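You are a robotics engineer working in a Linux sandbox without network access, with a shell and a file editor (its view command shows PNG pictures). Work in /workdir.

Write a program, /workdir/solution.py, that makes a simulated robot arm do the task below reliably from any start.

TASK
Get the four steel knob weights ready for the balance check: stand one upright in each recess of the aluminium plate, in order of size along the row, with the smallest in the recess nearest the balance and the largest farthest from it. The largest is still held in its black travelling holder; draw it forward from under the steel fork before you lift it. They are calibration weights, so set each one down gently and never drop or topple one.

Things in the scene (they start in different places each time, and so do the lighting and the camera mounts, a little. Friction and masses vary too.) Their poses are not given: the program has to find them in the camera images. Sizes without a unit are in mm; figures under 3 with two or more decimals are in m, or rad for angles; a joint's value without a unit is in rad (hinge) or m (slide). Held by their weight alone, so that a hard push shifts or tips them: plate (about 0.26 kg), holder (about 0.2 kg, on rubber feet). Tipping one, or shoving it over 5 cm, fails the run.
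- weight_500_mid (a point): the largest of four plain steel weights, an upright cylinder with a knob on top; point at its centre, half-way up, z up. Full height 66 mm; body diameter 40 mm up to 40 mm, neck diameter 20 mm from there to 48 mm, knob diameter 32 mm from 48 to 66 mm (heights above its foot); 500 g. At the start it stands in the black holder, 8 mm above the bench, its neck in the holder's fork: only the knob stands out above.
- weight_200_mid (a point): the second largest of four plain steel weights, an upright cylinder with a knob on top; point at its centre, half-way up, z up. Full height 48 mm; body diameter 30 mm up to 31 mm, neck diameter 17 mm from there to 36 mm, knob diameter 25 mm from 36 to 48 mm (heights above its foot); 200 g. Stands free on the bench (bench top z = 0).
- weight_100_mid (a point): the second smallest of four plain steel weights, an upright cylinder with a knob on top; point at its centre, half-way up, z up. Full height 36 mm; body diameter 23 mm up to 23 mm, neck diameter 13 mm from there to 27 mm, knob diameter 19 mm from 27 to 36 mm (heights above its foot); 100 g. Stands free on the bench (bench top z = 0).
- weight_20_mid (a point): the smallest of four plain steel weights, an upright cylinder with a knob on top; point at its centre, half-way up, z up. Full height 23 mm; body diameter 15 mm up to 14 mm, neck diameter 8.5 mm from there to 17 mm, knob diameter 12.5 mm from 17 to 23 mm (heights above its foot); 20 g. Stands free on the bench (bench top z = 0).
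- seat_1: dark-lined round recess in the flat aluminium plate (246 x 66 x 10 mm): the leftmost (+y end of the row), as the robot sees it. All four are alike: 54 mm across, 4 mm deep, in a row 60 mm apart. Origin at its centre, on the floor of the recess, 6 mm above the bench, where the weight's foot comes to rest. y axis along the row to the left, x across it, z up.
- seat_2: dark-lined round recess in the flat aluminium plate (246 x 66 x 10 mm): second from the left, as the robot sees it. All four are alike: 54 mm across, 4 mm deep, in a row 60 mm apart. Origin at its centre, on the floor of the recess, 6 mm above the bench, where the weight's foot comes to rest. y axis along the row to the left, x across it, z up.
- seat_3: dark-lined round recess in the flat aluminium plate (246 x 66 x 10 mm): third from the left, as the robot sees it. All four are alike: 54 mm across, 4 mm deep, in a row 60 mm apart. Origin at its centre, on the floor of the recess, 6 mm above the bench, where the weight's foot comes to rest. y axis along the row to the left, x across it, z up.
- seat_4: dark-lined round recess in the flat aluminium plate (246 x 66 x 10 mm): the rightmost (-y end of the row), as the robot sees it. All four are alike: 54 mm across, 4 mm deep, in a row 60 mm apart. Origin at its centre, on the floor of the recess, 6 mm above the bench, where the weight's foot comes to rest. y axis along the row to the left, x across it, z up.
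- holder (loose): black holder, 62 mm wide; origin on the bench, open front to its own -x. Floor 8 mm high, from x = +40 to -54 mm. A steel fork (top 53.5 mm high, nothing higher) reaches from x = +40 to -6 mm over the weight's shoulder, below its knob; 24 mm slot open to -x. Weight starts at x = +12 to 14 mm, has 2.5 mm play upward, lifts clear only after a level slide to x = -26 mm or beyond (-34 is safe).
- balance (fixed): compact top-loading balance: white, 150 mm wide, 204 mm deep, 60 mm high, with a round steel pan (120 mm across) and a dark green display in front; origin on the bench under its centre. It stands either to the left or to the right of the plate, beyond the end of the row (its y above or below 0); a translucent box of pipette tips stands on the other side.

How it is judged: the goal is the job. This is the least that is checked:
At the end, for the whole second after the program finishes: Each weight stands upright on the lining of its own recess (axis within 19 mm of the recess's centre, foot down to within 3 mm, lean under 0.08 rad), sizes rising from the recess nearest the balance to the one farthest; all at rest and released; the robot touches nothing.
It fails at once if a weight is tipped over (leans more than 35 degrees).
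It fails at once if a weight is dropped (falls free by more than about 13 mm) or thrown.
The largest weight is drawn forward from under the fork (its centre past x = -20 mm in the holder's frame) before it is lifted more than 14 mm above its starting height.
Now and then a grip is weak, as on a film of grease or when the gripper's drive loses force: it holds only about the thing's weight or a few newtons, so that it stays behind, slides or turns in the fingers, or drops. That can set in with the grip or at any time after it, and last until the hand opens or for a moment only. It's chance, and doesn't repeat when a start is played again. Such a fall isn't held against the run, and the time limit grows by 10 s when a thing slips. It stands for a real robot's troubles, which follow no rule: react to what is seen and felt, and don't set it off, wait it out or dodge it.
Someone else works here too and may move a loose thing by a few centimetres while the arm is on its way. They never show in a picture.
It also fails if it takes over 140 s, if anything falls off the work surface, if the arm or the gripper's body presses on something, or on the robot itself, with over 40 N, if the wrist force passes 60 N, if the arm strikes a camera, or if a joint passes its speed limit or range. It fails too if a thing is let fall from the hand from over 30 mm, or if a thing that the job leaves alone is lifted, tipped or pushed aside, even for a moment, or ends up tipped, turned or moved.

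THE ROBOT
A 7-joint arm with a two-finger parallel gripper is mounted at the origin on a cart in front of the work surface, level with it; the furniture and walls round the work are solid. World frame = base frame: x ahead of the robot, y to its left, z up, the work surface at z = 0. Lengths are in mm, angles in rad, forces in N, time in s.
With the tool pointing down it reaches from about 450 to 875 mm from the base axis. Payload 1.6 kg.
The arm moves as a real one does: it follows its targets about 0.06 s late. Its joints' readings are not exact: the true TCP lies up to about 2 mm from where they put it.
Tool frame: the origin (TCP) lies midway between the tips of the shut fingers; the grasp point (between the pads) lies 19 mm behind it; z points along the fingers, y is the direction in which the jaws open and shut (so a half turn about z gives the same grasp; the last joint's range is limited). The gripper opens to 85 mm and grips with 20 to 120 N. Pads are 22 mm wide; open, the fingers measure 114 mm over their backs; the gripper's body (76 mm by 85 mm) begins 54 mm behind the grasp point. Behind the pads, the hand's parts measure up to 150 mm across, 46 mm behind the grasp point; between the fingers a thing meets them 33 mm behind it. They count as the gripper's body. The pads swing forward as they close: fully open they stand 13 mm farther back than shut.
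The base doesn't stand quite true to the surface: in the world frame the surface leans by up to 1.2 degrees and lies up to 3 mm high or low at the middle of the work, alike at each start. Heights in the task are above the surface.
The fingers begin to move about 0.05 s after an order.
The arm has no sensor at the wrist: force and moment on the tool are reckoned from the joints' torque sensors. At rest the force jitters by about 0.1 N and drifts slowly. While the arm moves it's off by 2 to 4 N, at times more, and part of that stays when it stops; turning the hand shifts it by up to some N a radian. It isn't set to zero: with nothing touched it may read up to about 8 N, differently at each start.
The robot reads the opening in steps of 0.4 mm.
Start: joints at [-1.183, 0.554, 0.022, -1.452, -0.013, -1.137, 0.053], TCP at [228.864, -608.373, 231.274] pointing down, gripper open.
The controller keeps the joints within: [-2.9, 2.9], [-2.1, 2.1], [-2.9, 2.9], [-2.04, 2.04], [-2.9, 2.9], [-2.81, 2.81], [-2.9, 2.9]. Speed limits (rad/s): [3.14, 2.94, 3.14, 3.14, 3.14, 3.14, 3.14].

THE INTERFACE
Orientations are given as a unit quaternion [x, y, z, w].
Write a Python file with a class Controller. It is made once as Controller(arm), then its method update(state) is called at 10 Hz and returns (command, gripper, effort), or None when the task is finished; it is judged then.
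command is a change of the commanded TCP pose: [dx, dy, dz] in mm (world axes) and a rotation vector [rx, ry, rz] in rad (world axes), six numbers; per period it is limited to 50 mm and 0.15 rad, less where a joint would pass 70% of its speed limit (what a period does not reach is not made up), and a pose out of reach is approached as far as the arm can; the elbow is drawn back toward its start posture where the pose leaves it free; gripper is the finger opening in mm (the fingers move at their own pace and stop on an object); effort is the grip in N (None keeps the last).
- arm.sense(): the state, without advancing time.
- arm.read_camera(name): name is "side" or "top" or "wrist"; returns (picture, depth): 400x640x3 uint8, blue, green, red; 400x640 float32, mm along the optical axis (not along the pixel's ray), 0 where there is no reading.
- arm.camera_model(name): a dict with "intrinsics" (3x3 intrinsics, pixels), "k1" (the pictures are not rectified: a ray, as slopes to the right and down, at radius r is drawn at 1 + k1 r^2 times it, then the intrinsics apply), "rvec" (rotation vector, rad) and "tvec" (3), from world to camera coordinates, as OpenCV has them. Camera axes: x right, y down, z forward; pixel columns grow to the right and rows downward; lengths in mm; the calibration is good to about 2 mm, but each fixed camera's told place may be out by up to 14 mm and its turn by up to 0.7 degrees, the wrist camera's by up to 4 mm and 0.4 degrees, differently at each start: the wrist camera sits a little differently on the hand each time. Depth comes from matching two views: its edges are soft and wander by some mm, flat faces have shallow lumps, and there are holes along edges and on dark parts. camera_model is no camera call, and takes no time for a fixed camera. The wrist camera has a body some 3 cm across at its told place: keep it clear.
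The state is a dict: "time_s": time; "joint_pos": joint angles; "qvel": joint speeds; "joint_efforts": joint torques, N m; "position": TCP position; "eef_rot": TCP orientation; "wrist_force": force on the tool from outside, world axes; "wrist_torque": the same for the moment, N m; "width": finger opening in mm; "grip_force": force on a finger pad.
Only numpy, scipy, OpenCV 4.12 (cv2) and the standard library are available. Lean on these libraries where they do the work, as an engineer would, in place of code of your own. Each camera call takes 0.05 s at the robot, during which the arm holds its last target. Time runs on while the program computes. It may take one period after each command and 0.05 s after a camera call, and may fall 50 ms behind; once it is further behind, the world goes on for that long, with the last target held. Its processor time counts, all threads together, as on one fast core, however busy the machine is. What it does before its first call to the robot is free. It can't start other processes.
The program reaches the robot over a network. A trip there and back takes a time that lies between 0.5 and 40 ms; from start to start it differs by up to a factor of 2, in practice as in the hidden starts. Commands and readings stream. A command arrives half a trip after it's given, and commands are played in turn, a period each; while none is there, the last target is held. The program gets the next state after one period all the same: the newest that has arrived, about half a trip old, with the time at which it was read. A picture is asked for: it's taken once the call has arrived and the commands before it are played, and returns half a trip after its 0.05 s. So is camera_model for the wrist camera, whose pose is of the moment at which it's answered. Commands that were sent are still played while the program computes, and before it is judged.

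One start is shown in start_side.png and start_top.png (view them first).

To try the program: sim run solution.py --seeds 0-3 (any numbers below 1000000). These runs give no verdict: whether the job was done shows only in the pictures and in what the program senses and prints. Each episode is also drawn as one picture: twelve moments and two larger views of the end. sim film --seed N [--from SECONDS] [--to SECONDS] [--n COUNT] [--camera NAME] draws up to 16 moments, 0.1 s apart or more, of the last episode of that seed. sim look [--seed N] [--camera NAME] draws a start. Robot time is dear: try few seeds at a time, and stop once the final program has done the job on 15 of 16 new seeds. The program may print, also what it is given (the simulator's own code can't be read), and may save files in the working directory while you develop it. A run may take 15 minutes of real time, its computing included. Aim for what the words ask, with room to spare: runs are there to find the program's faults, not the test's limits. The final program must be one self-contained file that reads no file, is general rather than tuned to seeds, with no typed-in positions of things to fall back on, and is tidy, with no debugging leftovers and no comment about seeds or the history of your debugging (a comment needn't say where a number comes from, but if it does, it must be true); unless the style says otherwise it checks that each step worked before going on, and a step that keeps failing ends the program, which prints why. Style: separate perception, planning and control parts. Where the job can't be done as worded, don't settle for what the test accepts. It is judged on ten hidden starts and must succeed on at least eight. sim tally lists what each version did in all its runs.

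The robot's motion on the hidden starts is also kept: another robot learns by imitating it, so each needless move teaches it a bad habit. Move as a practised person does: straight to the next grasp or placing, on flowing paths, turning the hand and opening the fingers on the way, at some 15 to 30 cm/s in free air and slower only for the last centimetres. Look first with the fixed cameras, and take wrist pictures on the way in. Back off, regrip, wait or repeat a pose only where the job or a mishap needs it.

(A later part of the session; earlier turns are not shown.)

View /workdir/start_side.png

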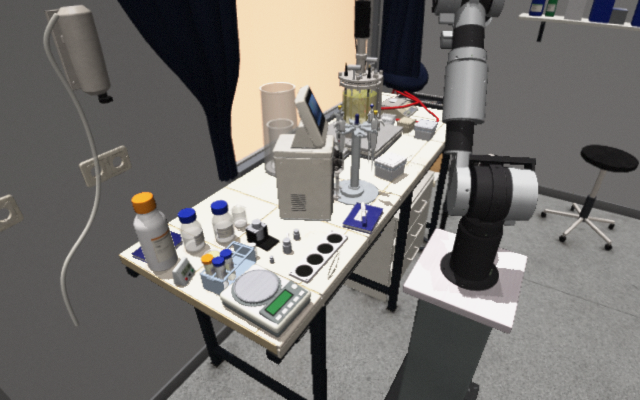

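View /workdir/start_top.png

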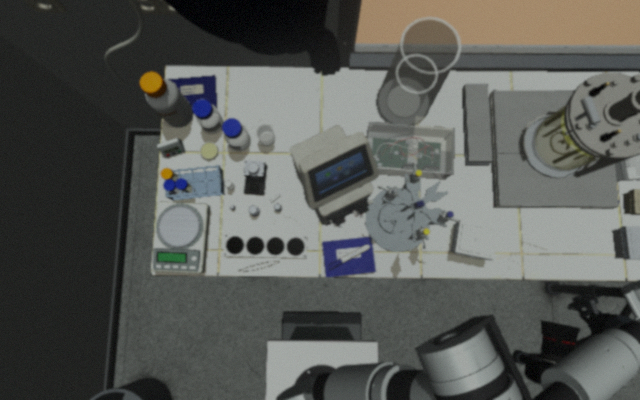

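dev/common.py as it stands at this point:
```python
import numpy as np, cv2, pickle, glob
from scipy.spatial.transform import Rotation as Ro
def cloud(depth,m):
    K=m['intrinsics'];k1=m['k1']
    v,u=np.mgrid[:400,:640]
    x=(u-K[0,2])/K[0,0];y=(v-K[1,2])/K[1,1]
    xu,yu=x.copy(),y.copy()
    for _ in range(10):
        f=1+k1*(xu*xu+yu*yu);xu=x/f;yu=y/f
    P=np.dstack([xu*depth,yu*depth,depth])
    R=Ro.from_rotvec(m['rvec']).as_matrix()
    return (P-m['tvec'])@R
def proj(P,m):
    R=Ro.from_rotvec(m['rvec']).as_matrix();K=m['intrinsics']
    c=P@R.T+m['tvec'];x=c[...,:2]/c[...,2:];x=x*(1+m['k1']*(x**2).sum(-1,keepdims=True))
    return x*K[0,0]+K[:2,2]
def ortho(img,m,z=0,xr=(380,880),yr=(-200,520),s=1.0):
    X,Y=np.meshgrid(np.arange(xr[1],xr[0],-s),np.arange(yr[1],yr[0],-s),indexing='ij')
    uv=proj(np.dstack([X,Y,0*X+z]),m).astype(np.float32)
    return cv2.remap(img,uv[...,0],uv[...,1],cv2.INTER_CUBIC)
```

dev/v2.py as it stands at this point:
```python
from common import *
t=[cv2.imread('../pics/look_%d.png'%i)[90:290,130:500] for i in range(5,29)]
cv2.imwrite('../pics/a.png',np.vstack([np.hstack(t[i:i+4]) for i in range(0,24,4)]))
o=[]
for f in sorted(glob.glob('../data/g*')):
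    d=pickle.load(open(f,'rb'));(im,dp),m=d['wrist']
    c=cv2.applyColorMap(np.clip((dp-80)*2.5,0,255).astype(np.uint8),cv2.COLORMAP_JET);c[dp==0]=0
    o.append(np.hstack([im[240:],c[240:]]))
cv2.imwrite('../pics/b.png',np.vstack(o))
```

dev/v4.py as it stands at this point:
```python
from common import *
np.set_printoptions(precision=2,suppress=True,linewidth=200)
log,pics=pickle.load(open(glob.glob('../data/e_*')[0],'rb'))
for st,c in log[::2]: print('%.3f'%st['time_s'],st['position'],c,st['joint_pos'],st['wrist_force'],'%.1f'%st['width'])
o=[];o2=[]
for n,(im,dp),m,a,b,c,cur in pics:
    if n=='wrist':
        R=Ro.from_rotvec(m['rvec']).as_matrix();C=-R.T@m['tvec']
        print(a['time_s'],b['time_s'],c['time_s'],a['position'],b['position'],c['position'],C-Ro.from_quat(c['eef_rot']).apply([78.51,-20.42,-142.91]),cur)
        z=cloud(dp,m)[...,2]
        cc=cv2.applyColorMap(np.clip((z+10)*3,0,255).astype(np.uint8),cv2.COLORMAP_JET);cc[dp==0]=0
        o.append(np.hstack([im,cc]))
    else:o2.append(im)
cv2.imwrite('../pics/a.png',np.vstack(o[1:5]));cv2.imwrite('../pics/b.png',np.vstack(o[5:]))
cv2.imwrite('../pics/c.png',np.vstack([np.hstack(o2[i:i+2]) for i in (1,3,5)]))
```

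```bash
cd /workdir; cat > solution.py <<'E'
"""Stand four knob weights in the recesses of a plate, the smallest nearest the balance.

The top camera gives the layout and the tall obstacles; the wrist camera measures each thing on
the way in. Every weight is held by its knob, carried low and lowered until it is felt to land.

Parts: catalogue, perception, planning, control. Lengths are in mm, angles in rad, forces in N.
Perception and planning work in the bench frame: x and y as the robot's, z the height above the bench.
"""
import itertools
from dataclasses import dataclass
from typing import NamedTuple

import cv2
import numpy as np
from scipy.ndimage import gaussian_filter1d
from scipy.spatial.transform import Rotation

cv2.setNumThreads(1)


# ======================================================================================
# Catalogue: the things and the hand
# ======================================================================================

class Weight(NamedTuple):
    name: str
    height: float
    body: float        # diameter
    knob: float        # diameter
    grip_depth: float  # how far below the top the finger tips reach
    effort: float


WEIGHTS = (Weight("20 g", 23, 15, 12.5, 6.5, 25),
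           Weight("100 g", 36, 23, 19, 9.5, 40),
           Weight("200 g", 48, 30, 25, 12.5, 55),
           Weight("500 g", 66, 40, 32, 14.5, 80))
LARGEST = WEIGHTS[-1]

PLATE_HALF = (33, 123)
PLATE_TOP = 10
SEAT_OFFSETS = (90, 30, -30, -90)
SEAT_RADIUS = 27
SEAT_FLOOR = 6

HOLDER_HALF_WIDTH = 31
HOLDER_FRONT, FORK_FRONT, HOLDER_BACK = -54, -6, 40
HOLDER_FLOOR = 8
FORK_TOP = 53.5
DRAWN_X = -34          # in the holder's frame: where the weight lifts clear of the fork

FULL_OPENING = 85
PAD_HALF_WIDTH = 11
WRIST_LENGTH = 308     # from the TCP to the arm's wrist joint
PERIOD = 0.1
UP = np.array([0.0, 0.0, 1.0])


def pad_setback(opening):
    """How far behind the TCP the finger tips stand: they swing on 57 mm links."""
    shut = -0.103
    return 57 * (np.cos(shut) - np.cos(np.arcsin(opening / 114 + np.sin(shut))))


def heading(yaw):
    return np.array([np.cos(yaw), np.sin(yaw)])


def wrap(angle):
    return (angle + np.pi) % (2 * np.pi) - np.pi


def at_height(xy, height):
    return np.array([xy[0], xy[1], height], float)


class Placement(NamedTuple):
    """Where a thing lies on the bench."""
    xy: np.ndarray
    yaw: float

    def to_bench(self, x, y):
        return self.xy + x * heading(self.yaw) + y * heading(self.yaw + np.pi / 2)

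    def to_own(self, x, y):
        c, s = heading(self.yaw)
        dx, dy = x - self.xy[0], y - self.xy[1]
        return c * dx + s * dy, c * dy - s * dx


class Pose(NamedTuple):
    position: np.ndarray
    rotation: Rotation

    def __mul__(self, other):
        return Pose(self.position + self.rotation.apply(other.position), self.rotation * other.rotation)

    def inverse(self):
        back = self.rotation.inv()
        return Pose(-back.apply(self.position), back)

    def matrix(self):
        return np.c_[self.rotation.as_matrix(), self.position]


def on_plate(x, y, margin=0.0):
    return (abs(x) < PLATE_HALF[0] + margin) & (abs(y) < PLATE_HALF[1] + margin)


def in_recess(x, y):
    return np.any([np.hypot(x, y - offset) < SEAT_RADIUS for offset in SEAT_OFFSETS], axis=0)


def on_holder(x, y, margin=0.0, front=HOLDER_FRONT):
    return (x > front - margin) & (x < HOLDER_BACK + margin) & (abs(y) < HOLDER_HALF_WIDTH + margin)


class Mishap(Exception):
    """A step did not work; it may be tried again."""


class GiveUp(Exception):
    """The job cannot be finished."""


# ======================================================================================
# Perception
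# ======================================================================================

class Lens:
    def __init__(self, model, shape=(400, 640)):
        self.matrix, self.k1 = np.asarray(model["intrinsics"], float), model["k1"]
        pixels = np.dstack(np.meshgrid(np.arange(shape[1]), np.arange(shape[0]))).astype(np.float32)
        slopes = cv2.undistortPoints(pixels.reshape(-1, 1, 2), self.matrix, np.array([self.k1, 0, 0, 0]))
        self.rays = np.dstack([slopes.reshape(*shape, 2), np.ones(shape, np.float32)])

    def sample(self, image, points, outside):
        """Values of an image where a grid of points (rows x columns x 3, camera frame) is drawn."""
        x, y, z = cv2.split(points)
        x, y = x / z, y / z
        scale = np.maximum(1 + self.k1 * (x * x + y * y), 0.85)
        u = x * scale * self.matrix[0, 0] + self.matrix[0, 2]
        v = y * scale * self.matrix[1, 1] + self.matrix[1, 2]
        return cv2.remap(image, u.astype(np.float32), v.astype(np.float32), cv2.INTER_LINEAR,
                         borderValue=outside)


def camera_pose(model):
    return Pose(np.asarray(model["tvec"], float).ravel(), Rotation.from_rotvec(np.ravel(model["rvec"]))).inverse()


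def log_brightness(picture):
    return np.log(cv2.cvtColor(picture, cv2.COLOR_BGR2GRAY).astype(np.float32) + 8)


def calibrate_mount(lens, picture, mount):
    """Correct the wrist camera's told place on the hand from the outline of the fully open pads."""
    half, tip = FULL_OPENING / 2, -pad_setback(FULL_OPENING)
    edge, outward = [], []
    for side in (-1, 1):
        edge += [(x, side * half, tip) for x in np.linspace(-7, 6, 12)]
        edge += [(-10.7, side * half, tip - z) for z in np.linspace(5, 24, 12)]
        edge += [(9.0, side * (half + y), tip - 0.6) for y in np.linspace(1, 6, 6)]
        outward += [(0, -side, 0)] * 24 + [(1, 0, 0)] * 6
    edge, outward = np.array(edge), np.array(outward, float)
    image = cv2.GaussianBlur(log_brightness(picture), (0, 0), 0.7)
    to_camera = mount.inverse().matrix()
    shift = np.zeros(3)
    for step, count, gap in ((0.8, 7, 0.7), (0.2, 5, 0.35)):
        shifts = shift + step * np.array(list(itertools.product(range(-count, count + 1), repeat=3)))
        outer, inner = (lens.sample(image, cv2.transform(shifts[:, None] + edge + d * outward, to_camera), 0)
                        for d in (gap, -gap))
        contrast = np.minimum(outer - inner, 1.0).mean(axis=1)
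        shift = shifts[contrast.argmax()]
    if contrast.max() < 0.3:
        raise GiveUp("the finger pads cannot be made out in the wrist picture")
    return Pose(mount.position - shift, mount.rotation)


class View:
    """One picture with its points in the bench frame. `tool` is the hand's pose, for wrist pictures."""

    def __init__(self, lens, picture, depth, camera, tool=None):
        self.lens, self.picture, self.camera, self.tool = lens, picture, camera, tool
        self.brightness = log_brightness(picture)
        self.camera_points = lens.rays * depth[..., None]
        self.read = depth > 0
        self.hand = np.zeros(depth.shape, bool)
        if tool is not None:
            near = cv2.transform(self.camera_points, (tool.inverse() * camera).matrix())
            hand = cv2.inRange(near, (-40, -85, -200), (40, 85, 2)) & self.read
            self.hand = cv2.dilate(hand, np.ones((9, 9), np.uint8)) > 0
        self.valid = self.read & ~self.hand
        filled = np.where(self.read, depth, cv2.dilate(depth, np.ones((3, 3), np.uint8)))
        self.steady = cv2.morphologyEx(filled, cv2.MORPH_GRADIENT, np.ones((3, 3), np.uint8)) < 0.02 * depth

    def measure_bench(self, bench, centre, radius, tolerances, tilt):
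        """Refit the bench's pose to the points round `centre`; its tilt too if asked."""
        sparse = (slice(None, None, 4),) * 2
        points = cv2.transform(self.camera_points[sparse], (bench.inverse() * self.camera).matrix())
        points = points[self.valid[sparse]].astype(float)
        points = points[(np.hypot(*(points[:, :2] - centre).T) < radius) & (abs(points[:, 2]) < 40)]
        if len(points) < 100:
            return bench
        counts, edges = np.histogram(points[:, 2], bins=np.arange(-40, 41, 1.0))
        counts = np.convolve(counts, np.ones(3), "same")
        lowest_level = edges[np.flatnonzero(counts > 0.4 * counts.max())[0]] + 1
        terms = np.c_[np.ones(len(points)), (points[:, :2] - centre) * tilt]
        plane = np.array([lowest_level, 0, 0])
        for tolerance in tolerances:
            near = abs(terms @ plane - points[:, 2]) < tolerance
            plane = np.linalg.lstsq(terms[near], points[near, 2], rcond=None)[0]
        offset = (plane[0] - plane[1:] @ centre) * UP
        return bench * Pose(offset, Rotation.from_rotvec([plane[2], -plane[1], 0]))

    def level(self, bench):
        """Express the view in a bench frame."""
        self.bench = bench
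        camera = bench.inverse() * self.camera
        self.to_camera = camera.inverse().matrix()
        self.points = cv2.transform(self.camera_points, camera.matrix())
        self.heights = np.where(self.valid, self.points[..., 2], np.float32(-99))
        self.raised = ((self.heights > 20) | self.hand).astype(np.float32)

    def sample(self, image, x, y, height, outside):
        points = np.dstack([x, y, np.full_like(x, height)])
        return self.lens.sample(image, cv2.transform(points, self.to_camera), outside)

    def darkness(self, x, y, height, cell):
        """On a level grid: +1 where low things are black, -1 where they are not, 0 where hidden."""
        hidden = self.sample(self.raised, x, y, height, 1) > 0.1
        if hidden.all():
            return np.zeros_like(x)
        image = self.sample(self.brightness, x, y, height, 0)
        image[hidden] = np.percentile(image[~hidden], 70)
        around = cv2.morphologyEx(image, cv2.MORPH_CLOSE, np.ones((int(76 / cell) | 1,) * 2, np.uint8))
        return np.where(hidden, np.float32(0), np.clip((around - image - 0.75) / 0.4, -1, 1))

    def shows_bare(self, top):
        """Whether the camera looks through a point where a weight's top should be."""
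        x, y = square_grid(top[:2], 3, 1)
        seen = self.sample(self.heights, x, y, top[2], -99)
        return np.mean((seen > -6) & (seen < top[2] - 6)) > 0.8


def square_grid(centre, half, cell):
    steps = np.arange(-int(half / cell), int(half / cell) + 1) * cell
    return np.meshgrid(np.float32(centre[0] + steps), np.float32(centre[1] + steps), indexing="ij")


def match_pattern(evidence, pattern, size, centre, span, yaws, cell):
    """Best placement of a pattern within `span` of `centre`, and its score (mm2 of agreement).

    `evidence(x, y, cell)` and `pattern(x, y)` give matching lists of layers; `size` is the pattern's radius.
    """
    x, y = square_grid((0, 0), size, cell)
    steps = int(span / cell)
    layers = evidence(*square_grid(centre, (len(x) // 2 + steps + 0.5) * cell, cell), cell)
    dx, dy = square_grid((0, 0), (steps + 0.5) * cell, cell)
    best = (None, -np.inf)
    for yaw in yaws:
        shapes = pattern(*Placement(np.zeros(2), yaw).to_own(x, y))
        score = cell ** 2 * sum(cv2.matchTemplate(np.float32(layer), np.float32(shape), cv2.TM_CCORR)
                                for layer, shape in zip(layers, shapes))
        score -= 8 * (np.hypot(dx, dy) * (span < 100) + size * abs(yaw - np.median(yaws)) * (np.ptp(yaws) < 2))
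        cell_index = np.unravel_index(score.argmax(), score.shape)
        if score[cell_index] > best[1]:
            best = Placement(centre + np.array([dx[cell_index], dy[cell_index]]), yaw), score[cell_index]
    return best


def plate_pattern(x, y):
    return [2.0 * in_recess(x, y) - on_plate(x, y, 3)]


def holder_pattern(x, y):
    floor = 2.0 * on_holder(x, y) - on_holder(x, y, 10)
    head = 1.5 * on_holder(x, y, front=FORK_FRONT) - 0.5 * on_holder(x, y, 16)
    return [floor, head]


def find_plate(view, centre, span, yaws):
    def evidence(x, y, cell):
        return [view.darkness(x, y, (SEAT_FLOOR + PLATE_TOP) / 2, cell)]

    plate, _ = match_pattern(evidence, plate_pattern, 132, centre, span, yaws, 4)
    return match_pattern(evidence, plate_pattern, 132, plate.xy, 4,
                         plate.yaw + np.linspace(-0.04, 0.04, 5), 2)


def find_holder(view, centre, span, yaws):
    def evidence(x, y, cell):
        seen = view.sample(view.heights, x, y, FORK_TOP, -99)
        level_with_fork = (seen > FORK_TOP - 12) & (seen < HOLDER_FLOOR + LARGEST.height + 10)
        head = np.where(seen < -20, 0, np.where(level_with_fork, 1, -1))
        return [view.darkness(x, y, HOLDER_FLOOR / 2, cell), 0.5 * head]

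    holder, _ = match_pattern(evidence, holder_pattern, 84, centre, span, yaws, 4)
    return match_pattern(evidence, holder_pattern, 84, holder.xy, 5,
                         holder.yaw + np.linspace(-0.09, 0.09, 7), 1.5)


def find_balance(view):
    """Position of the balance's display: the largest deep green patch at the balance's height."""
    blue, green, red = cv2.split(view.picture.astype(np.float32))
    mask = (green > 1.35 * np.maximum(red, blue) + 4) & (view.heights > 25) & (view.heights < 80)
    count, labels, stats, _ = cv2.connectedComponentsWithStats(mask.astype(np.uint8))
    areas = stats[1:, cv2.CC_STAT_AREA]
    if count < 2 or areas.max() < 30:
        raise Mishap("the balance is not in the top picture")
    return view.points[labels == 1 + areas.argmax()][:, :2].mean(axis=0)


class Sighting(NamedTuple):
    foot: np.ndarray
    whole: bool     # no part of the knob's top was hidden
    misfit: float


def find_knobs(view, weight, support):
    """Flat discs with the size of a weight's knob, at its height above whatever lies below them."""
    hidden = cv2.dilate(view.hand.astype(np.uint8), np.ones((3, 3), np.uint8))
    hidden[[0, -1]] = hidden[:, [0, -1]] = 1
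    found = []
    for base in (0, SEAT_FLOOR):
        above = (view.heights > base + weight.height - 4).astype(np.uint8)
        for outline in cv2.findContours(above, cv2.RETR_EXTERNAL, cv2.CHAIN_APPROX_SIMPLE)[0]:
            left, upper, columns, rows = cv2.boundingRect(outline)
            if min(columns, rows) < 6 or max(columns, rows) > 170:
                continue
            window = np.s_[upper:upper + rows, left:left + columns]
            blob = np.zeros((rows, columns), np.uint8)
            cv2.drawContours(blob, [outline], -1, 1, cv2.FILLED, offset=(-left, -upper))
            points = view.points[window][(blob & above[window]) > 0]
            top = np.median(points[points[:, 2] > np.percentile(points[:, 2], 90) - 2, 2])
            disc = cv2.moments(cv2.convexHull(np.ascontiguousarray(points[points[:, 2] > top - 2.5, :2])))
            if disc["m00"] < 20:
                continue
            xy = np.array([disc["m10"], disc["m01"]]) / disc["m00"]
            size_error = 2 * np.sqrt(disc["m00"] / np.pi) - weight.knob
            height_error = top - weight.height - support(xy)
            oblong = np.hypot(disc["mu20"] - disc["mu02"], 2 * disc["mu11"]) / (disc["mu20"] + disc["mu02"])
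            whole = not (hidden[window] & blob).any()
            if abs(height_error) < 3 and (-3.2 if whole else -0.2 * weight.knob) < size_error < 3 \
                    and oblong < (0.3 if whole else 0.6):
                found.append(Sighting(at_height(xy, support(xy)), whole, abs(size_error) + abs(height_error)))
    return found


def held_top(view, weight):
    """Height of the knob's top between the pads above the TCP, or None if it is not there."""
    tool = view.bench.inverse() * view.tool
    offsets = view.points[view.read] - np.float32(tool.position)
    offsets = offsets[(abs(offsets[:, 2] - weight.grip_depth / 2) < weight.grip_depth / 2 + 4)]
    offsets = offsets[np.hypot(offsets[:, 0], offsets[:, 1]) < 0.27 * weight.knob]
    return float(np.median(offsets[:, 2])) if len(offsets) > 30 else None


class HeightMap:
    """Height of whatever stands on each cell of the space in front of the robot."""
    CELL = 3.0
    CORNER = np.array([90.0, -900.0])
    SHAPE = (300, 600)

    def __init__(self, heights=None):
        self.heights = np.zeros(self.SHAPE, np.float32) if heights is None else heights

    @classmethod
    def cells(cls, points):
        index = ((points[..., :2] - cls.CORNER) / cls.CELL).astype(int)
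        return np.clip(index[..., 0], 0, cls.SHAPE[0] - 1), np.clip(index[..., 1], 0, cls.SHAPE[1] - 1)

    def record(self, points, noise):
        """Replace the cells in which there are points."""
        i, j = self.cells(points)
        inside = (i > 0) & (j > 0) & (i < self.SHAPE[0] - 1) & (j < self.SHAPE[1] - 1)
        cells, heights = (i * self.SHAPE[1] + j)[inside], points[inside, 2]
        flat = self.heights.reshape(-1)
        flat[cells] = 0
        np.maximum.at(flat, cells, heights * (heights > noise))

    def paint(self, placement, radius, region, height):
        """Set the cells for which `region(x, y)` holds in the placement's own frame."""
        (i0, i1), (j0, j1) = self.cells(placement.xy + np.array([[-radius], [radius + self.CELL]]))
        i, j = np.mgrid[i0:i1, j0:j1] + 0.5
        own = placement.to_own(self.CORNER[0] + i * self.CELL, self.CORNER[1] + j * self.CELL)
        self.heights[i0:i1, j0:j1][region(*own)] = height


class Scene:
    """What is known about the bench and the things on it."""
    TALL = 85   # no part of the job stands higher

    def __init__(self, view, tcp):
        """First survey, from the top camera; `tcp` tells which points belong to the arm."""
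        centre = view.camera.position[:2] + [250, 0]
        self.bench = view.measure_bench(Pose(np.zeros(3), Rotation.identity()), centre, 550,
                                        (12, 10, 8, 6, 5, 4, 4), tilt=True)
        view.level(self.bench)
        self.plate, plate_score = find_plate(view, centre, 380, np.linspace(-np.pi / 2, np.pi / 2, 41))
        self.holder, holder_score = find_holder(view, self.plate.xy, 330, np.linspace(-np.pi, np.pi, 37))
        if plate_score < 5000 or holder_score < 2000:
            raise Mishap("the plate or the holder is not in the top picture")
        balance = find_balance(view)
        offsets = sorted(SEAT_OFFSETS, key=lambda y: np.linalg.norm(self.plate.to_bench(0, y) - balance))
        self.seat_offsets = dict(zip(WEIGHTS, offsets))

        points = view.points[view.valid & (view.heights > self.TALL)]
        along, across = Placement(np.zeros(2), np.arctan2(tcp[1], tcp[0])).to_own(points[:, 0], points[:, 1])
        arm = (abs(across) < 250) & (along < np.hypot(*tcp[:2]) + 150) & (points[:, 2] > tcp[2] - 40)
        self.tall_points = points[~arm]
        self.tall, self.low = HeightMap(), HeightMap()
        self.tall.record(self.tall_points, self.TALL)
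        self.aligned = False
        self.feet = {}          # weight -> where its foot stands; absent if lost or in the hand
        self.sightings = {}     # those of the latest picture

    def seat(self, weight):
        return at_height(self.plate.to_bench(0, self.seat_offsets[weight]), SEAT_FLOOR)

    def seated(self, weight):
        foot = self.feet.get(weight)
        return foot is not None and np.linalg.norm(foot - self.seat(weight)) < min(
            10, SEAT_RADIUS - weight.body / 2)

    def support(self, xy):
        """Height of the surface on which a weight at `xy` would stand."""
        x, y = self.plate.to_own(*xy)
        if on_plate(x, y):
            return SEAT_FLOOR if in_recess(x, y) else PLATE_TOP
        return HOLDER_FLOOR if on_holder(*self.holder.to_own(*xy)) else 0

    def draw_needed(self, weight):
        """The level slide that brings a weight out from under the fork; zero if it is free."""
        x, y = self.holder.to_own(*self.feet[weight][:2])
        distance = max(x - DRAWN_X, 0) if weight is LARGEST and on_holder(x, y) else 0
        return at_height(-distance * heading(self.holder.yaw), 0)

    def update(self, view, wide=False, held=None):
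        """Take in a wrist picture. A wide one also gives the bench's tilt."""
        below = view.tool.position[:2]
        self.bench = view.measure_bench(self.bench, below, 220 if wide else 110,
                                        (5, 3, 2, 1.5, 1.5) if wide else (2, 1.5), tilt=wide)
        view.level(self.bench)
        self._track_plate(view)
        if wide or np.linalg.norm(self.holder.xy - below) < 70 and held is None:
            holder, score = find_holder(view, self.holder.xy, 56, self.holder.yaw + np.linspace(-0.45, 0.45, 7))
            if score > 1500:
                self.holder = holder
        self._track_weights(view, held)
        sparse = (slice(None, None, 2),) * 2
        self.low.record(view.points[sparse][(view.valid & view.steady)[sparse]], noise=3)
        self._erase_known_things(below if held else None, held)

    def _track_plate(self, view):
        plate, score = find_plate(view, self.plate.xy, 52, self.plate.yaw + np.linspace(-0.24, 0.24, 7))
        if score < 1500:
            return
        if not self.aligned:
            self.tall = HeightMap()
            self.tall.record(self.tall_points + np.float32(at_height(plate.xy - self.plate.xy, 0)), self.TALL)
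            self.aligned = True
        for weight in [w for w in self.feet if self.seated(w)]:
            own = self.plate.to_own(*self.feet[weight][:2])
            self.feet[weight] = at_height(plate.to_bench(*own), SEAT_FLOOR)
        self.plate = plate

    def _track_weights(self, view, held):
        self.sightings = {}
        for weight in WEIGHTS:
            if weight is held:
                continue
            known = self.feet.get(weight)
            gone = known is None or view.shows_bare(known + weight.height * UP)
            found = [s for s in find_knobs(view, weight, self.support)
                     if gone or s.whole and np.linalg.norm(s.foot - known) < 70]
            if found:
                self.sightings[weight] = min(found, key=lambda s: s.misfit + 5 * (not s.whole))
                self.feet[weight] = self.sightings[weight].foot
            elif gone:
                self.feet.pop(weight, None)

    def _erase_known_things(self, hand_xy, held):
        """Keep the map of low things for the scenery alone: the job's things are drawn where they are now."""
        self.low.paint(self.plate, 140, lambda x, y: on_plate(x, y, 4), 0)
        self.low.paint(self.holder, 80, lambda x, y: on_holder(x, y, 7), 0)
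        spots = [(w, foot[:2]) for w, foot in self.feet.items()] + ([(held, hand_xy)] if held else [])
        for weight, xy in spots:
            radius = weight.body / 2 + 7
            self.low.paint(Placement(xy, 0), radius, lambda x, y: np.hypot(x, y) < radius, 0)

    def obstacles(self, without=None):
        things = HeightMap()
        things.paint(self.plate, 140, on_plate, PLATE_TOP)
        things.paint(self.holder, 80, on_holder, HOLDER_FLOOR)
        things.paint(self.holder, 80, lambda x, y: on_holder(x, y, front=FORK_FRONT), FORK_TOP)
        for weight, foot in self.feet.items():
            if weight is not without:
                radius = weight.body / 2 + 1
                things.paint(Placement(foot[:2], 0), radius, lambda x, y: np.hypot(x, y) < radius,
                             foot[2] + weight.height)
        return HeightMap(np.maximum.reduce([things.heights, self.low.heights, self.tall.heights]))


# ======================================================================================
# Planning
# ======================================================================================

LEAN = 0.28            # the hand leans toward its camera's side, which keeps the wrist out and clear
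WRIST_RADIUS = 500     # nearer to the base axis than this, the elbow has to swing aside
JAW_MARGIN = 9         # between each open pad and the knob
HOVER = 28             # finger tips above a knob when it is measured for the last time
SURVEY_HEIGHT = 240
CARRY_HEIGHTS = (24, 34, 48, 64, 86)   # of the foot
SEAT_HOVER = 11        # foot above the recess's floor when the recess is measured for the last time
ACCELERATION = 650


def hand_rotation(yaw, lean=LEAN):
    """Hand pointing down with its camera toward `yaw`. It leans about the jaws' axis: the pads stay upright."""
    return Rotation.from_euler("ZYX", [yaw, lean, np.pi])


def hand_yaw(pose):
    return pose.rotation.as_euler("ZYX")[0]


def opening_for(weight):
    return weight.knob + 2 * JAW_MARGIN


def hand_outline(opening):
    """Points on the outside of the fingers, the gripper, its camera and the wrist, in the tool frame."""
    half, back, span = opening / 2, pad_setback(opening), 64 + 11 * opening / FULL_OPENING
    rows = ((PAD_HALF_WIDTH, half, -back), (PAD_HALF_WIDTH, half + 7.5, -back), (8, half + 14.5, -back - 10),
            (19, half + 16, -back - 35), (14, (half + 16 + span) / 2, -back - 42), (14, span, -65),
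            (14, span, -100), (38, 42, -73), (38, 0, -73), (45, 45, -160), (50, 50, -WRIST_LENGTH))
    points = [(k * x, side * y, z) for x, y, z in rows for k in (-1, 0, 1) for side in (-1, 1)]
    points += [(78 + dx, -20 + dy, -123) for dx in (-20, 20) for dy in (-20, 20)]
    return np.array(points, float)


def room_around(obstacles, points, headroom):
    """Level distance from each point to the nearest thing that reaches to within `headroom` below it."""
    i, j = obstacles.cells(points)
    border = 20
    i0, j0 = max(i.min() - border, 0), max(j.min() - border, 0)
    heights = obstacles.heights[i0:i.max() + border, j0:j.max() + border]
    levels = np.r_[np.arange(0, 90, 3), np.arange(90, 180, 10), np.arange(180, 800, 20)]
    level = np.maximum(np.searchsorted(levels, points[..., 2] - headroom, side="right") - 1, 0)
    distances = np.zeros((len(levels), *heights.shape), np.float32)
    for k in np.flatnonzero(np.bincount(level.ravel())):
        distances[k] = cv2.distanceTransform((heights <= levels[k]).astype(np.uint8), cv2.DIST_L2, 3)
    return np.minimum(distances[level, i - i0, j - j0], border) * obstacles.CELL


def crowding(obstacles, points, wanted, headroom):
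    """Shortfall of room for each set of points (the last axis but one runs over a set)."""
    return np.maximum(wanted - room_around(obstacles, points, headroom).min(axis=-1), 0)


def resample(points, count):
    lengths = np.r_[0, np.cumsum(np.linalg.norm(np.diff(points, axis=0), axis=1) + 1e-9)]
    stations = np.linspace(0, lengths[-1], count)
    return np.column_stack([np.interp(stations, lengths, axis) for axis in points.T])


def path_length(points):
    return np.linalg.norm(np.diff(points, axis=0), axis=1).sum()


def rounded(corners, softness):
    """A dense path along a polyline, its corners rounded off; the ends and their directions are kept."""
    corners = np.array(corners, float)
    length = max(path_length(corners), 1e-3)
    count = int(np.clip(2 * length, 20, 400))
    path = resample(corners, count)
    padded = np.pad(path, ((count, count), (0, 0)), mode="reflect", reflect_type="odd")
    return resample(gaussian_filter1d(padded, min(softness / length, 0.25) * count, axis=0)[count:-count], count)


def turned(start, end, progress, span):
    """Rotations that ease from `start` to `end` while the progress along a path runs through `span`."""
    u = np.clip((progress - span[0]) / (span[1] - span[0]), 0, 1)
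    return Rotation.from_rotvec(np.outer(u * u * (3 - 2 * u), (end * start.inv()).as_rotvec())) * start


@dataclass
class Move:
    """A path with the hand's turn along it and its speeds."""
    path: np.ndarray
    rotation: Rotation           # at the end
    speed: float
    end_speed: float = 0.0
    turn_span: tuple = (0.0, 1.0)

    def timed(self, start_rotation, start_speed):
        """The poses to command, one a period."""
        length, count = max(path_length(self.path), 1e-3), len(self.path)
        step = length / (count - 1)
        bend = np.linalg.norm(np.gradient(np.gradient(self.path, step, axis=0), step, axis=0), axis=1)
        progress = np.linspace(0, 1, count)
        rotations = turned(start_rotation, self.rotation, progress, self.turn_span)
        turn_rate = np.r_[(rotations[1:] * rotations[:-1].inv()).magnitude(), 0] / step
        limit = np.minimum.reduce([np.full(count, self.speed ** 2), ACCELERATION / (bend + 1e-9),
                                   (1.1 / (turn_rate + 1e-9)) ** 2])
        limit[0], limit[-1] = min(limit[0], start_speed ** 2), min(limit[-1], self.end_speed ** 2)
        gain = 2 * ACCELERATION * length * progress
        limit = np.minimum.accumulate(limit - gain) + gain
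        speeds = np.sqrt(np.maximum(np.minimum.accumulate((limit + gain)[::-1])[::-1] - gain, 0))
        times = np.r_[0, np.cumsum(2 * step / (speeds[1:] + speeds[:-1]))]
        ticks = np.linspace(0, times[-1], int(np.ceil(times[-1] / PERIOD)) + 1)[1:]
        reached = np.interp(ticks, times, progress)
        positions = np.column_stack([np.interp(reached, progress, axis) for axis in self.path.T])
        return [Pose(p, r) for p, r in zip(positions, turned(start_rotation, self.rotation, reached, self.turn_span))]

    def sweep(self, start_rotation, outline, count):
        """Where the points of an outline in the tool frame pass (count x points x 3)."""
        rotations = turned(start_rotation, self.rotation, np.linspace(0, 1, count), self.turn_span)
        return resample(self.path, count)[:, None] + outline @ rotations.as_matrix().transpose(0, 2, 1)


def survey_pose(scene):
    """From here the wrist camera sees the plate, the holder and the bench between them."""
    xy = scene.plate.xy + 0.3 * (scene.holder.xy - scene.plate.xy)
    return Pose(at_height(xy, SURVEY_HEIGHT), hand_rotation(scene.plate.yaw + np.pi / 2, lean=0))


def plan_transit(scene, pose):
    """The shortest arch from the start to the survey pose that clears the tall things."""
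    goal = survey_pose(scene)
    start, chord = pose.position, goal.position - pose.position
    moves = [Move(rounded([start, at_height(start + 0.3 * chord, height), at_height(start + descent * chord, height),
                           goal.position], 60), goal.rotation, 300, 110, (0.0, 0.97))
             for height in range(SURVEY_HEIGHT, 540, 30) for descent in (0.7, 0.8, 0.9)]
    points = np.array([move.sweep(pose.rotation, hand_outline(FULL_OPENING), 50) for move in moves])
    shortfall = crowding(scene.obstacles(), points, 45, 45).max(axis=1)
    best = np.argmin([path_length(move.path) for move in moves] + 100 * shortfall)
    if shortfall[best] > 25:
        raise GiveUp("there is no clear way to the work")
    return moves[best]


def choose_weight(scene, pose):
    """The first of the shortest round through the weights still to do; the holder is emptied last."""
    def travel(order):
        stops = [pose.position] + [p for w in order for p in (scene.feet[w], scene.seat(w))]
        return path_length(np.array(stops)[:, :2])

    def seat_free(weight):
        return all(np.linalg.norm((foot - scene.seat(weight))[:2]) > (weight.body + other.body) / 2 + 8
                   for other, foot in scene.feet.items() if other is not weight)

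    to_do = [w for w in WEIGHTS if not scene.seated(w)]
    orders = [order for order in itertools.permutations(to_do) if seat_free(order[0])]
    if not orders:
        raise GiveUp("the weights block each other's recesses")
    return min(orders, key=lambda order: travel(order) + 1000 * scene.draw_needed(order[0]).any())[0]


def grip_point(weight, foot):
    return foot + (weight.height - weight.grip_depth) * UP


def choose_yaw(scene, obstacles, weight, foot, preferred):
    """The hand's yaw at a weight: with room for the open hand, the wrist in easy reach, and little turning."""
    yaws = scene.plate.yaw + np.pi / 2 + np.radians(np.arange(-70, 41, 10))
    yaws = np.r_[yaws, np.clip(preferred, yaws[0], yaws[-1])]
    tcp = grip_point(weight, foot)
    outline = hand_outline(opening_for(weight))
    rotations = [hand_rotation(yaw) for yaw in yaws]
    shortfall = crowding(obstacles, np.array([tcp + r.apply(outline) for r in rotations]), 15, 0)
    wrist = np.array([np.hypot(*(tcp - WRIST_LENGTH * r.apply(UP))[:2]) for r in rotations])
    cost = shortfall ** 2 + 0.8 * np.maximum(WRIST_RADIUS - wrist, 0) + 20 * abs(wrap(yaws - preferred))
    return yaws[cost.argmin()]


def plan_grasp_rotation(scene, weight, current_yaw):
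    """Under the fork the jaws best lie along the draw, so that a pad pushes the weight out."""
    preferred = scene.holder.yaw + np.pi / 2 if scene.draw_needed(weight).any() else current_yaw
    return hand_rotation(choose_yaw(scene, scene.obstacles(weight), weight, scene.feet[weight], preferred))


def plan_reach(scene, pose, goal, end_speed):
    """The lowest clear arch for the empty hand, leaving upward and arriving downward."""
    start = pose.position
    moves = []
    for height in goal.position[2] + np.array([12, 27, 42, 62, 90]):
        corners = [start, at_height(start, height), at_height(goal.position, height), goal.position]
        if start[2] > height + 40:
            del corners[1]
        path = rounded(corners, 14)
        leave = min(25 / path_length(path), 0.3) * (len(corners) == 4)
        moves.append(Move(path, goal.rotation, 260, end_speed, (leave, 0.92)))
    points = np.array([move.sweep(pose.rotation, hand_outline(50), 24) for move in moves])
    shortfall = crowding(scene.obstacles(), points, 10, 8)
    return moves[np.argmin([path_length(move.path) for move in moves] + 2 * (shortfall ** 2).sum(axis=1))]


def plan_line(pose, end, speed, end_speed=0.0):
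    return Move(rounded([pose.position, end], 1), pose.rotation, speed, end_speed)


def plan_descent(pose, end, rotation, above, speed, end_speed=0.0):
    """Down to a point, in line with it by the time it is `above` higher."""
    knee = at_height(end, min(end[2] + above, pose.position[2]))
    return Move(rounded([pose.position, knee, end], 3), rotation, speed, end_speed, (0.0, 0.6))


def plan_carry(scene, pose, weight, hang, draw):
    """A low path to just above the weight's recess, round the other things where that is short, else over them.

    `hang` is the TCP's height above the foot; `draw` is the level slide that comes before the lift.
    """
    obstacles = scene.obstacles(weight)
    seat = scene.seat(weight)
    rotation = hand_rotation(choose_yaw(scene, obstacles, weight, seat, hand_yaw(pose)))
    start = pose.position + draw
    chord = (seat - start)[:2]
    across = np.array([-chord[1], chord[0]]) / max(np.linalg.norm(chord), 100)
    u = np.linspace(0, 1, 15)[:, None]
    bulges = (0, -35, 35, -70, 70)
    tracks = np.array([start[:2] + u * chord + 3 * u * (1 - u) * ((1 - u) * first + u * second) * across
                       for first in bulges for second in bulges])

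    turn = turned(pose.rotation, rotation, u[:, 0], (0, 1)).as_matrix()
    hand = hand_outline(weight.knob) @ turn.transpose(0, 2, 1) + hang * UP
    rim = [at_height(weight.body / 2 * heading(a), 0) for a in np.linspace(0, 2 * np.pi, 10, endpoint=False)]
    outline = np.concatenate([hand, np.tile(rim, (len(u), 1, 1))], axis=1)
    feet = np.array([np.dstack([tracks, np.full(tracks.shape[:2], h)]) for h in CARRY_HEIGHTS])
    shortfall = crowding(obstacles, np.float32(feet)[..., None, :] + np.float32(outline), 15, 8)
    cost = (np.array([path_length(track) for track in tracks]) + 2.5 * np.array(CARRY_HEIGHTS)[:, None]
            + (shortfall ** 2).sum(axis=-1) + 500 * (shortfall.max(axis=-1) > 10))
    route = feet[np.unravel_index(cost.argmin(), cost.shape)] + hang * UP

    path = rounded([pose.position, start, *route, seat + (SEAT_HOVER + hang) * UP], 6)
    lifted = (np.linalg.norm(draw) + abs(route[0, 2] - start[2])) / path_length(path)
    return Move(path, rotation, 170, 30, (min(lifted, 0.6), 0.95))


# ======================================================================================
# Control
# ======================================================================================

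class Robot:
    """The arm, its hand and its cameras. Actions are generators that yield one command a period."""
    EXPOSURE_AGE = 0.055    # a picture is this much older than the state read after it
    BUMP = 14               # change of force that stops a move

    def __init__(self, arm):
        self.arm = arm
        self.state = arm.sense()
        self.target = self.measured(self.state)
        self.speed = 0.0
        self.opening, self.effort = FULL_OPENING, WEIGHTS[0].effort
        self.top_model = arm.camera_model("top")
        wrist_model = arm.camera_model("wrist")
        self.top_lens, self.wrist_lens = Lens(self.top_model), Lens(wrist_model)
        self.mount = self.target.inverse() * camera_pose(wrist_model)

    @staticmethod
    def measured(state):
        return Pose(np.array(state["position"], float), Rotation.from_quat(state["eef_rot"]))

    @property
    def force(self):
        return np.array(self.state["wrist_force"], float)

    @property
    def width(self):
        return self.state["width"]

    def calibrate(self):
        self.mount = calibrate_mount(self.wrist_lens, self.arm.read_camera("wrist")[0], self.mount)

    def top_view(self):
        return View(self.top_lens, *self.arm.read_camera("top"), camera_pose(self.top_model))

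    def wrist_view(self):
        before = self.arm.sense()
        picture, depth = self.arm.read_camera("wrist")
        after = self.arm.sense()
        share = np.clip(1 - self.EXPOSURE_AGE / max(after["time_s"] - before["time_s"], 1e-3), 0, 1)
        first, last = self.measured(before), self.measured(after)
        tool = Pose(first.position + share * (last.position - first.position),
                    Rotation.from_rotvec(share * (last.rotation * first.rotation.inv()).as_rotvec()) * first.rotation)
        return View(self.wrist_lens, picture, depth, tool * self.mount, tool)

    def command(self, pose):
        change = np.r_[pose.position - self.target.position, (pose.rotation * self.target.rotation.inv()).as_rotvec()]
        self.target, self.speed = pose, np.linalg.norm(change[:3]) / PERIOD
        return change, self.opening, self.effort

    def hold(self, periods=1):
        for _ in range(periods):
            yield self.command(self.target)

    def follow(self, bench, move, check=None):
        """Run a move planned in the bench frame. `check` is called every period and may raise."""
        force = self.force
        for pose in move.timed((bench.inverse() * self.target).rotation, self.speed):
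            yield self.command(bench * pose)
            if np.linalg.norm(self.force - force) > self.BUMP:
                raise Mishap("the hand met something")
            if check:
                check()

    def resynchronise(self):
        """At rest: if the arm did not get to its target, plan on from where it is."""
        actual = self.measured(self.state)
        if np.linalg.norm(actual.position - self.target.position) > 4:
            self.target = actual

    def set_jaws(self, opening, effort=None):
        """Order an opening and wait until the fingers are there or have stopped on something."""
        self.opening, self.effort = opening, effort or self.effort
        for period in range(15):
            width = self.width
            yield from self.hold()
            if abs(self.width - opening) < 4 or period > 0 and abs(self.width - width) < 0.5:
                return


class Job:
    """The sequence of the work, with a check after each step."""
    ATTEMPTS = 5
    LANDING_SPEED = 9
    LANDING_FORCE = 2.0

    def __init__(self, robot):
        self.robot = robot
        self.scene = None

    @property
    def pose(self):
        return self.scene.bench.inverse() * self.robot.target

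    def go(self, move, check=None):
        return self.robot.follow(self.scene.bench, move, check)

    def look(self, **options):
        view = self.robot.wrist_view()
        self.scene.update(view, **options)
        return view

    def run(self):
        self.first_look()
        try:
            yield from self.go(plan_transit(self.scene, self.pose))
        except Mishap as mishap:
            raise GiveUp(f"on the way to the work, {mishap}") from mishap
        self.look(wide=True)
        failures = dict.fromkeys([None, *WEIGHTS], 0)
        while True:
            weight = None
            try:
                if len(self.scene.feet) < len(WEIGHTS):
                    yield from self.search()
                elif all(map(self.scene.seated, WEIGHTS)):
                    if (yield from self.withdraw()):
                        return
                else:
                    weight = choose_weight(self.scene, self.pose)
                    yield from self.transfer(weight)
            except Mishap as mishap:
                print(f"{self.robot.state['time_s']:.1f} s: {mishap}")
                failures[weight] += 1
                yield from self.recover(weight)
                if failures[weight] >= self.ATTEMPTS:
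                    raise GiveUp(f"after {self.ATTEMPTS} attempts, {mishap}") from mishap

    def first_look(self):
        self.robot.calibrate()
        for _ in range(self.ATTEMPTS):
            try:
                self.scene = Scene(self.robot.top_view(), self.robot.target.position)
                return
            except Mishap as mishap:
                reason = str(mishap)
        raise GiveUp(reason)

    def transfer(self, weight):
        yield from self.reach(weight)
        hang, draw = yield from self.grasp(weight)
        width = self.robot.width

        def still_held():
            if self.robot.width < width - 1.5:
                raise Mishap(f"the {weight.name} weight slipped from the fingers")

        hang = yield from self.carry(weight, hang, draw, still_held)
        yield from self.land(weight, hang, still_held)
        foot = self.pose.position - hang * UP
        yield from self.robot.set_jaws(opening_for(weight))
        self.scene.feet[weight] = at_height(foot, SEAT_FLOOR)

    def reach(self, weight):
        """Bring the open hand over a weight, measure it from there and come down round its knob."""
        scene = self.scene
        for _ in range(3):
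            expected = scene.feet[weight]
            rotation = plan_grasp_rotation(scene, weight, hand_yaw(self.pose))
            hover = Pose(expected + (weight.height + HOVER) * UP, rotation)
            clear = self.pose.position[2] + 15

            def shape_hand():
                if self.robot.opening > opening_for(weight) + 25 or self.pose.position[2] > clear \
                        or self.pose.position[2] > hover.position[2]:
                    self.robot.opening = opening_for(weight)

            yield from self.go(plan_reach(scene, self.pose, hover, 50), shape_hand)
            self.robot.opening = opening_for(weight)
            self.look()
            sighting = scene.sightings.get(weight)
            if sighting is None:
                raise Mishap(f"the {weight.name} weight is not where it was")
            if sighting.whole and np.linalg.norm(sighting.foot - expected) < 12:
                tcp = grip_point(weight, sighting.foot)
                yield from self.go(plan_descent(self.pose, tcp, rotation, weight.grip_depth + 8, 90))
                return
        raise Mishap(f"the {weight.name} weight cannot be measured")

    def grasp(self, weight):
        """Close on the knob. Returns the TCP's height above the foot and the slide needed before lifting."""
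        robot, scene = self.robot, self.scene
        yield from robot.set_jaws(0, weight.effort)
        if abs(robot.width - weight.knob) > 2:
            raise Mishap(f"the fingers closed to {robot.width:.1f} mm on the {weight.name} weight")
        actual = scene.bench.inverse() * robot.measured(robot.state)
        draw = scene.draw_needed(weight)
        hang = actual.position[2] - scene.feet.pop(weight)[2]
        if draw.any():
            yield from self.go(plan_line(self.pose, self.pose.position + UP, 20))
        return hang, draw

    def carry(self, weight, hang, draw, still_held):
        """Take the weight to just above its recess. Returns how low it hangs there."""
        for _ in range(3):
            yield from self.go(plan_carry(self.scene, self.pose, weight, hang, draw), still_held)
            draw = np.zeros(3)
            top = held_top(self.look(held=weight), weight)
            print("top", top, weight.height - hang)
            if top is not None and weight.height - top > hang + 1.5:
                hang = weight.height - top
            if np.linalg.norm((self.scene.seat(weight) - self.pose.position)[:2]) < 8:
                return hang
        raise Mishap("the plate does not stay in place")

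    def land(self, weight, hang, still_held):
        """Lower the weight, the last millimetres slowly, until the recess's floor is felt."""
        rest = self.scene.seat(weight) + hang * UP
        yield from self.go(plan_descent(self.pose, rest + 2.5 * UP, self.pose.rotation, 5, 35, self.LANDING_SPEED),
                           still_held)
        free = self.robot.force[2]
        while self.pose.position[2] > rest[2] - 3:
            lower = Pose(self.pose.position - self.LANDING_SPEED * PERIOD * UP, self.pose.rotation)
            yield self.robot.command(self.scene.bench * lower)
            still_held()
            print("land", self.pose.position[2] - rest[2], self.robot.force[2] - free)
            if self.robot.force[2] - free > self.LANDING_FORCE:
                return

    def recover(self, weight):
        """Stop, let go, rise clear and look at what happened."""
        robot = self.robot
        yield from robot.hold(2)
        robot.resynchronise()
        if weight is not None and robot.opening == 0:
            yield from robot.set_jaws(opening_for(weight))
        yield from self.go(plan_line(self.pose, at_height(self.pose.position, 110), 150))
        self.look()

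    def search(self):
        yield from self.go(plan_reach(self.scene, self.pose, survey_pose(self.scene), 0))
        self.look(wide=True)
        missing = [w.name for w in WEIGHTS if w not in self.scene.feet]
        if missing:
            raise Mishap(f"no upright weight of {', '.join(missing)} is in sight")

    def withdraw(self):
        """Rise from the last weight. Returns whether a last look shows the job done."""
        yield from self.go(plan_line(self.pose, at_height(self.pose.position, 135), 200))
        self.look()
        return all(map(self.scene.seated, WEIGHTS))


class Controller:
    def __init__(self, arm):
        self.robot = Robot(arm)
        self.steps = Job(self.robot).run()

    def update(self, state):
        self.robot.state = state
        try:
            return next(self.steps, None)
        except (GiveUp, Mishap) as reason:
            print(f"Stopped: {reason}")
            return None
E
cat > dev/off.py <<'E'
import sys,time;sys.path.insert(0,'..')
from common import *
import solution as S
np.set_printoptions(precision=1,suppress=True,linewidth=200)
def tm(l,t): print('   %s %.0f ms'%(l,1000*(time.process_time()-t)))
items=[]
for f in sorted(glob.glob('../data/g*')):
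    d=pickle.load(open(f,'rb'));items.append((d['top'],d['wrist'],d['state']))
log,pics=pickle.load(open(glob.glob('../data/e_*')[0],'rb'))
items.append((pics[0][1:3],pics[1][1:3],pics[1][5]))
for top,wr,st in items:
    tool=S.Robot.measured(st);wl=S.Lens(wr[1]);m0=tool.inverse()*S.camera_pose(wr[1])
    t=time.process_time();m=S.calibrate_mount(wl,wr[0][0],m0);tm('cal',t)
    t=time.process_time();v=S.View(S.Lens(top[1]),*top[0],S.camera_pose(top[1]));sc=S.Scene(v,tool.position);tm('scene',t)
    t=time.process_time();mv=S.plan_transit(sc,sc.bench.inverse()*tool);tm('transit',t)
    print(m0.position-m.position,sc.bench.position,sc.bench.rotation.as_rotvec()*1000,sc.plate,sc.holder,list(sc.seat_offsets.values()),mv.path[:,2].max(),len(mv.timed(tool.rotation,0)))
for k,(n,(im,dp),mm,a,b,c,cur) in enumerate(pics[2:]):
    if n!='wrist':continue
    class A:
        q=[a,b]
        def sense(s):return s.q.pop(0)
        def read_camera(s,n):return im,dp
    r=S.Robot.__new__(S.Robot);r.arm=A();r.mount=m;r.wrist_lens=wl
    t=time.process_time();v=r.wrist_view();sc.update(v,wide=k==0);tm('upd',t)
    print(sc.bench.position,sc.bench.rotation.as_rotvec()*1000,sc.plate.xy,'%.3f'%sc.plate.yaw,sc.holder.xy,'%.3f'%sc.holder.yaw,list(w.name for w in sc.feet))
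    print('     ',{w.name:(s.foot[:2].round(1).tolist(),s.whole,round(float(s.misfit),1)) for w,s in sc.sightings.items()})
pose=S.survey_pose(sc)
for w in S.WEIGHTS:
    t=time.process_time();R=S.plan_grasp_rotation(sc,w,1.6);mv=S.plan_reach(sc,pose,S.Pose(sc.feet[w]+[0,0,w.height+28],R),50);n=len(mv.timed(pose.rotation,0));tm('reach',t)
    p=S.Pose(S.grip_point(w,sc.feet[w]),R)
    t=time.process_time();c=S.plan_carry(sc,p,w,w.height-w.grip_depth,sc.draw_needed(w));n2=len(c.timed(R,0));tm('carry',t)
    print(w.name,np.degrees(S.hand_yaw(p)),n,n2,c.path[:,2].max()-w.height+w.grip_depth,np.degrees(c.rotation.as_euler('ZYX')[0]),sc.draw_needed(w))
H=sc.obstacles().heights[70:250,300:480][::-1,::-1]
cv2.imwrite('../pics/a.png',cv2.resize(cv2.applyColorMap(np.clip(H*2.5,0,255).astype(np.uint8),cv2.COLORMAP_JET),None,fx=5,fy=5,interpolation=0))
E
cd dev; python3 off.py
```

```text
   cal 175 ms
   scene 522 ms
   transit 162 ms
[-0.6 -2.  -2. ] [0.  0.  3.8] [-8.6 15.4  0. ] Placement(xy=array([419. , 214.2]), yaw=np.float64(0.09853981633974482)) Placement(xy=array([619. , 219.7]), yaw=np.float64(0.0)) [90, 30, -30, -90] 480.00000000000006 42
   cal 105 ms
   scene 467 ms
   transit 128 ms
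[ 1.2  0.8 -3. ] [ 0.   0.  11.4] [-25.6  14.2   0. ] Placement(xy=array([412.9, 157.4]), yaw=np.float64(0.019999999999999997)) Placement(xy=array([623.4, 190.9]), yaw=np.float64(-0.2045329251994332)) [90, 30, -30, -90] 480.00000000000017 41
   cal 77 ms
   scene 407 ms
   transit 140 ms
[-2.2  1.2 -1. ] [0.  0.  9.1] [-12.6   7.6   0. ] Placement(xy=array([430.7, 175.5]), yaw=np.float64(-0.09853981633974483)) Placement(xy=array([650.7, 215.5]), yaw=np.float64(-0.3190658503988659)) [90, 30, -30, -90] 449.99999999999994 39
   cal 98 ms
   scene 459 ms
   transit 124 ms
[-1.2  2.  -2.4] [0.  0.  4.8] [-15.3  14.2   0. ] Placement(xy=array([441.2, 172. ]), yaw=np.float64(-0.11707963267948965)) Placement(xy=array([657.2, 217.5]), yaw=np.float64(0.0)) [90, 30, -30, -90] 480.0000000000001 41
   cal 127 ms
   scene 801 ms
   transit 188 ms
[1.8 0.8 1.6] [ 0.   0.  -7.4] [-15.   15.4   0. ] Placement(xy=array([434.8, 185.1]), yaw=np.float64(-0.09853981633974483)) Placement(xy=array([633.3, 203.6]), yaw=np.float64(-0.1745329251994332)) [90, 30, -30, -90] 480.00000000000006 40
   cal 87 ms
   scene 530 ms
   transit 137 ms
[3.6 1.6 0.4] [ 0.  0. -7.] [-17.5  13.4   0. ] Placement(xy=array([440. , 192.4]), yaw=np.float64(-0.05853981633974483)) Placement(xy=array([624. , 196.4]), yaw=np.float64(-0.34906585039886595)) [90, 30, -30, -90] 510.0 42
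   cal 91 ms
   scene 487 ms
Traceback (most recent call last):
  File "/workdir/dev/off.py", line 15, in <module>
    t=time.process_time();mv=S.plan_transit(sc,sc.bench.inverse()*tool);tm('transit',t)
                             ~~~~~~~~~~~~~~^^^^^^^^^^^^^^^^^^^^^^^^^^^^
  File "/workdir/dev/../solution.py", line 640, in plan_transit
    raise GiveUp("there is no clear way to the work")
solution.GiveUp: there is no clear way to the work
```

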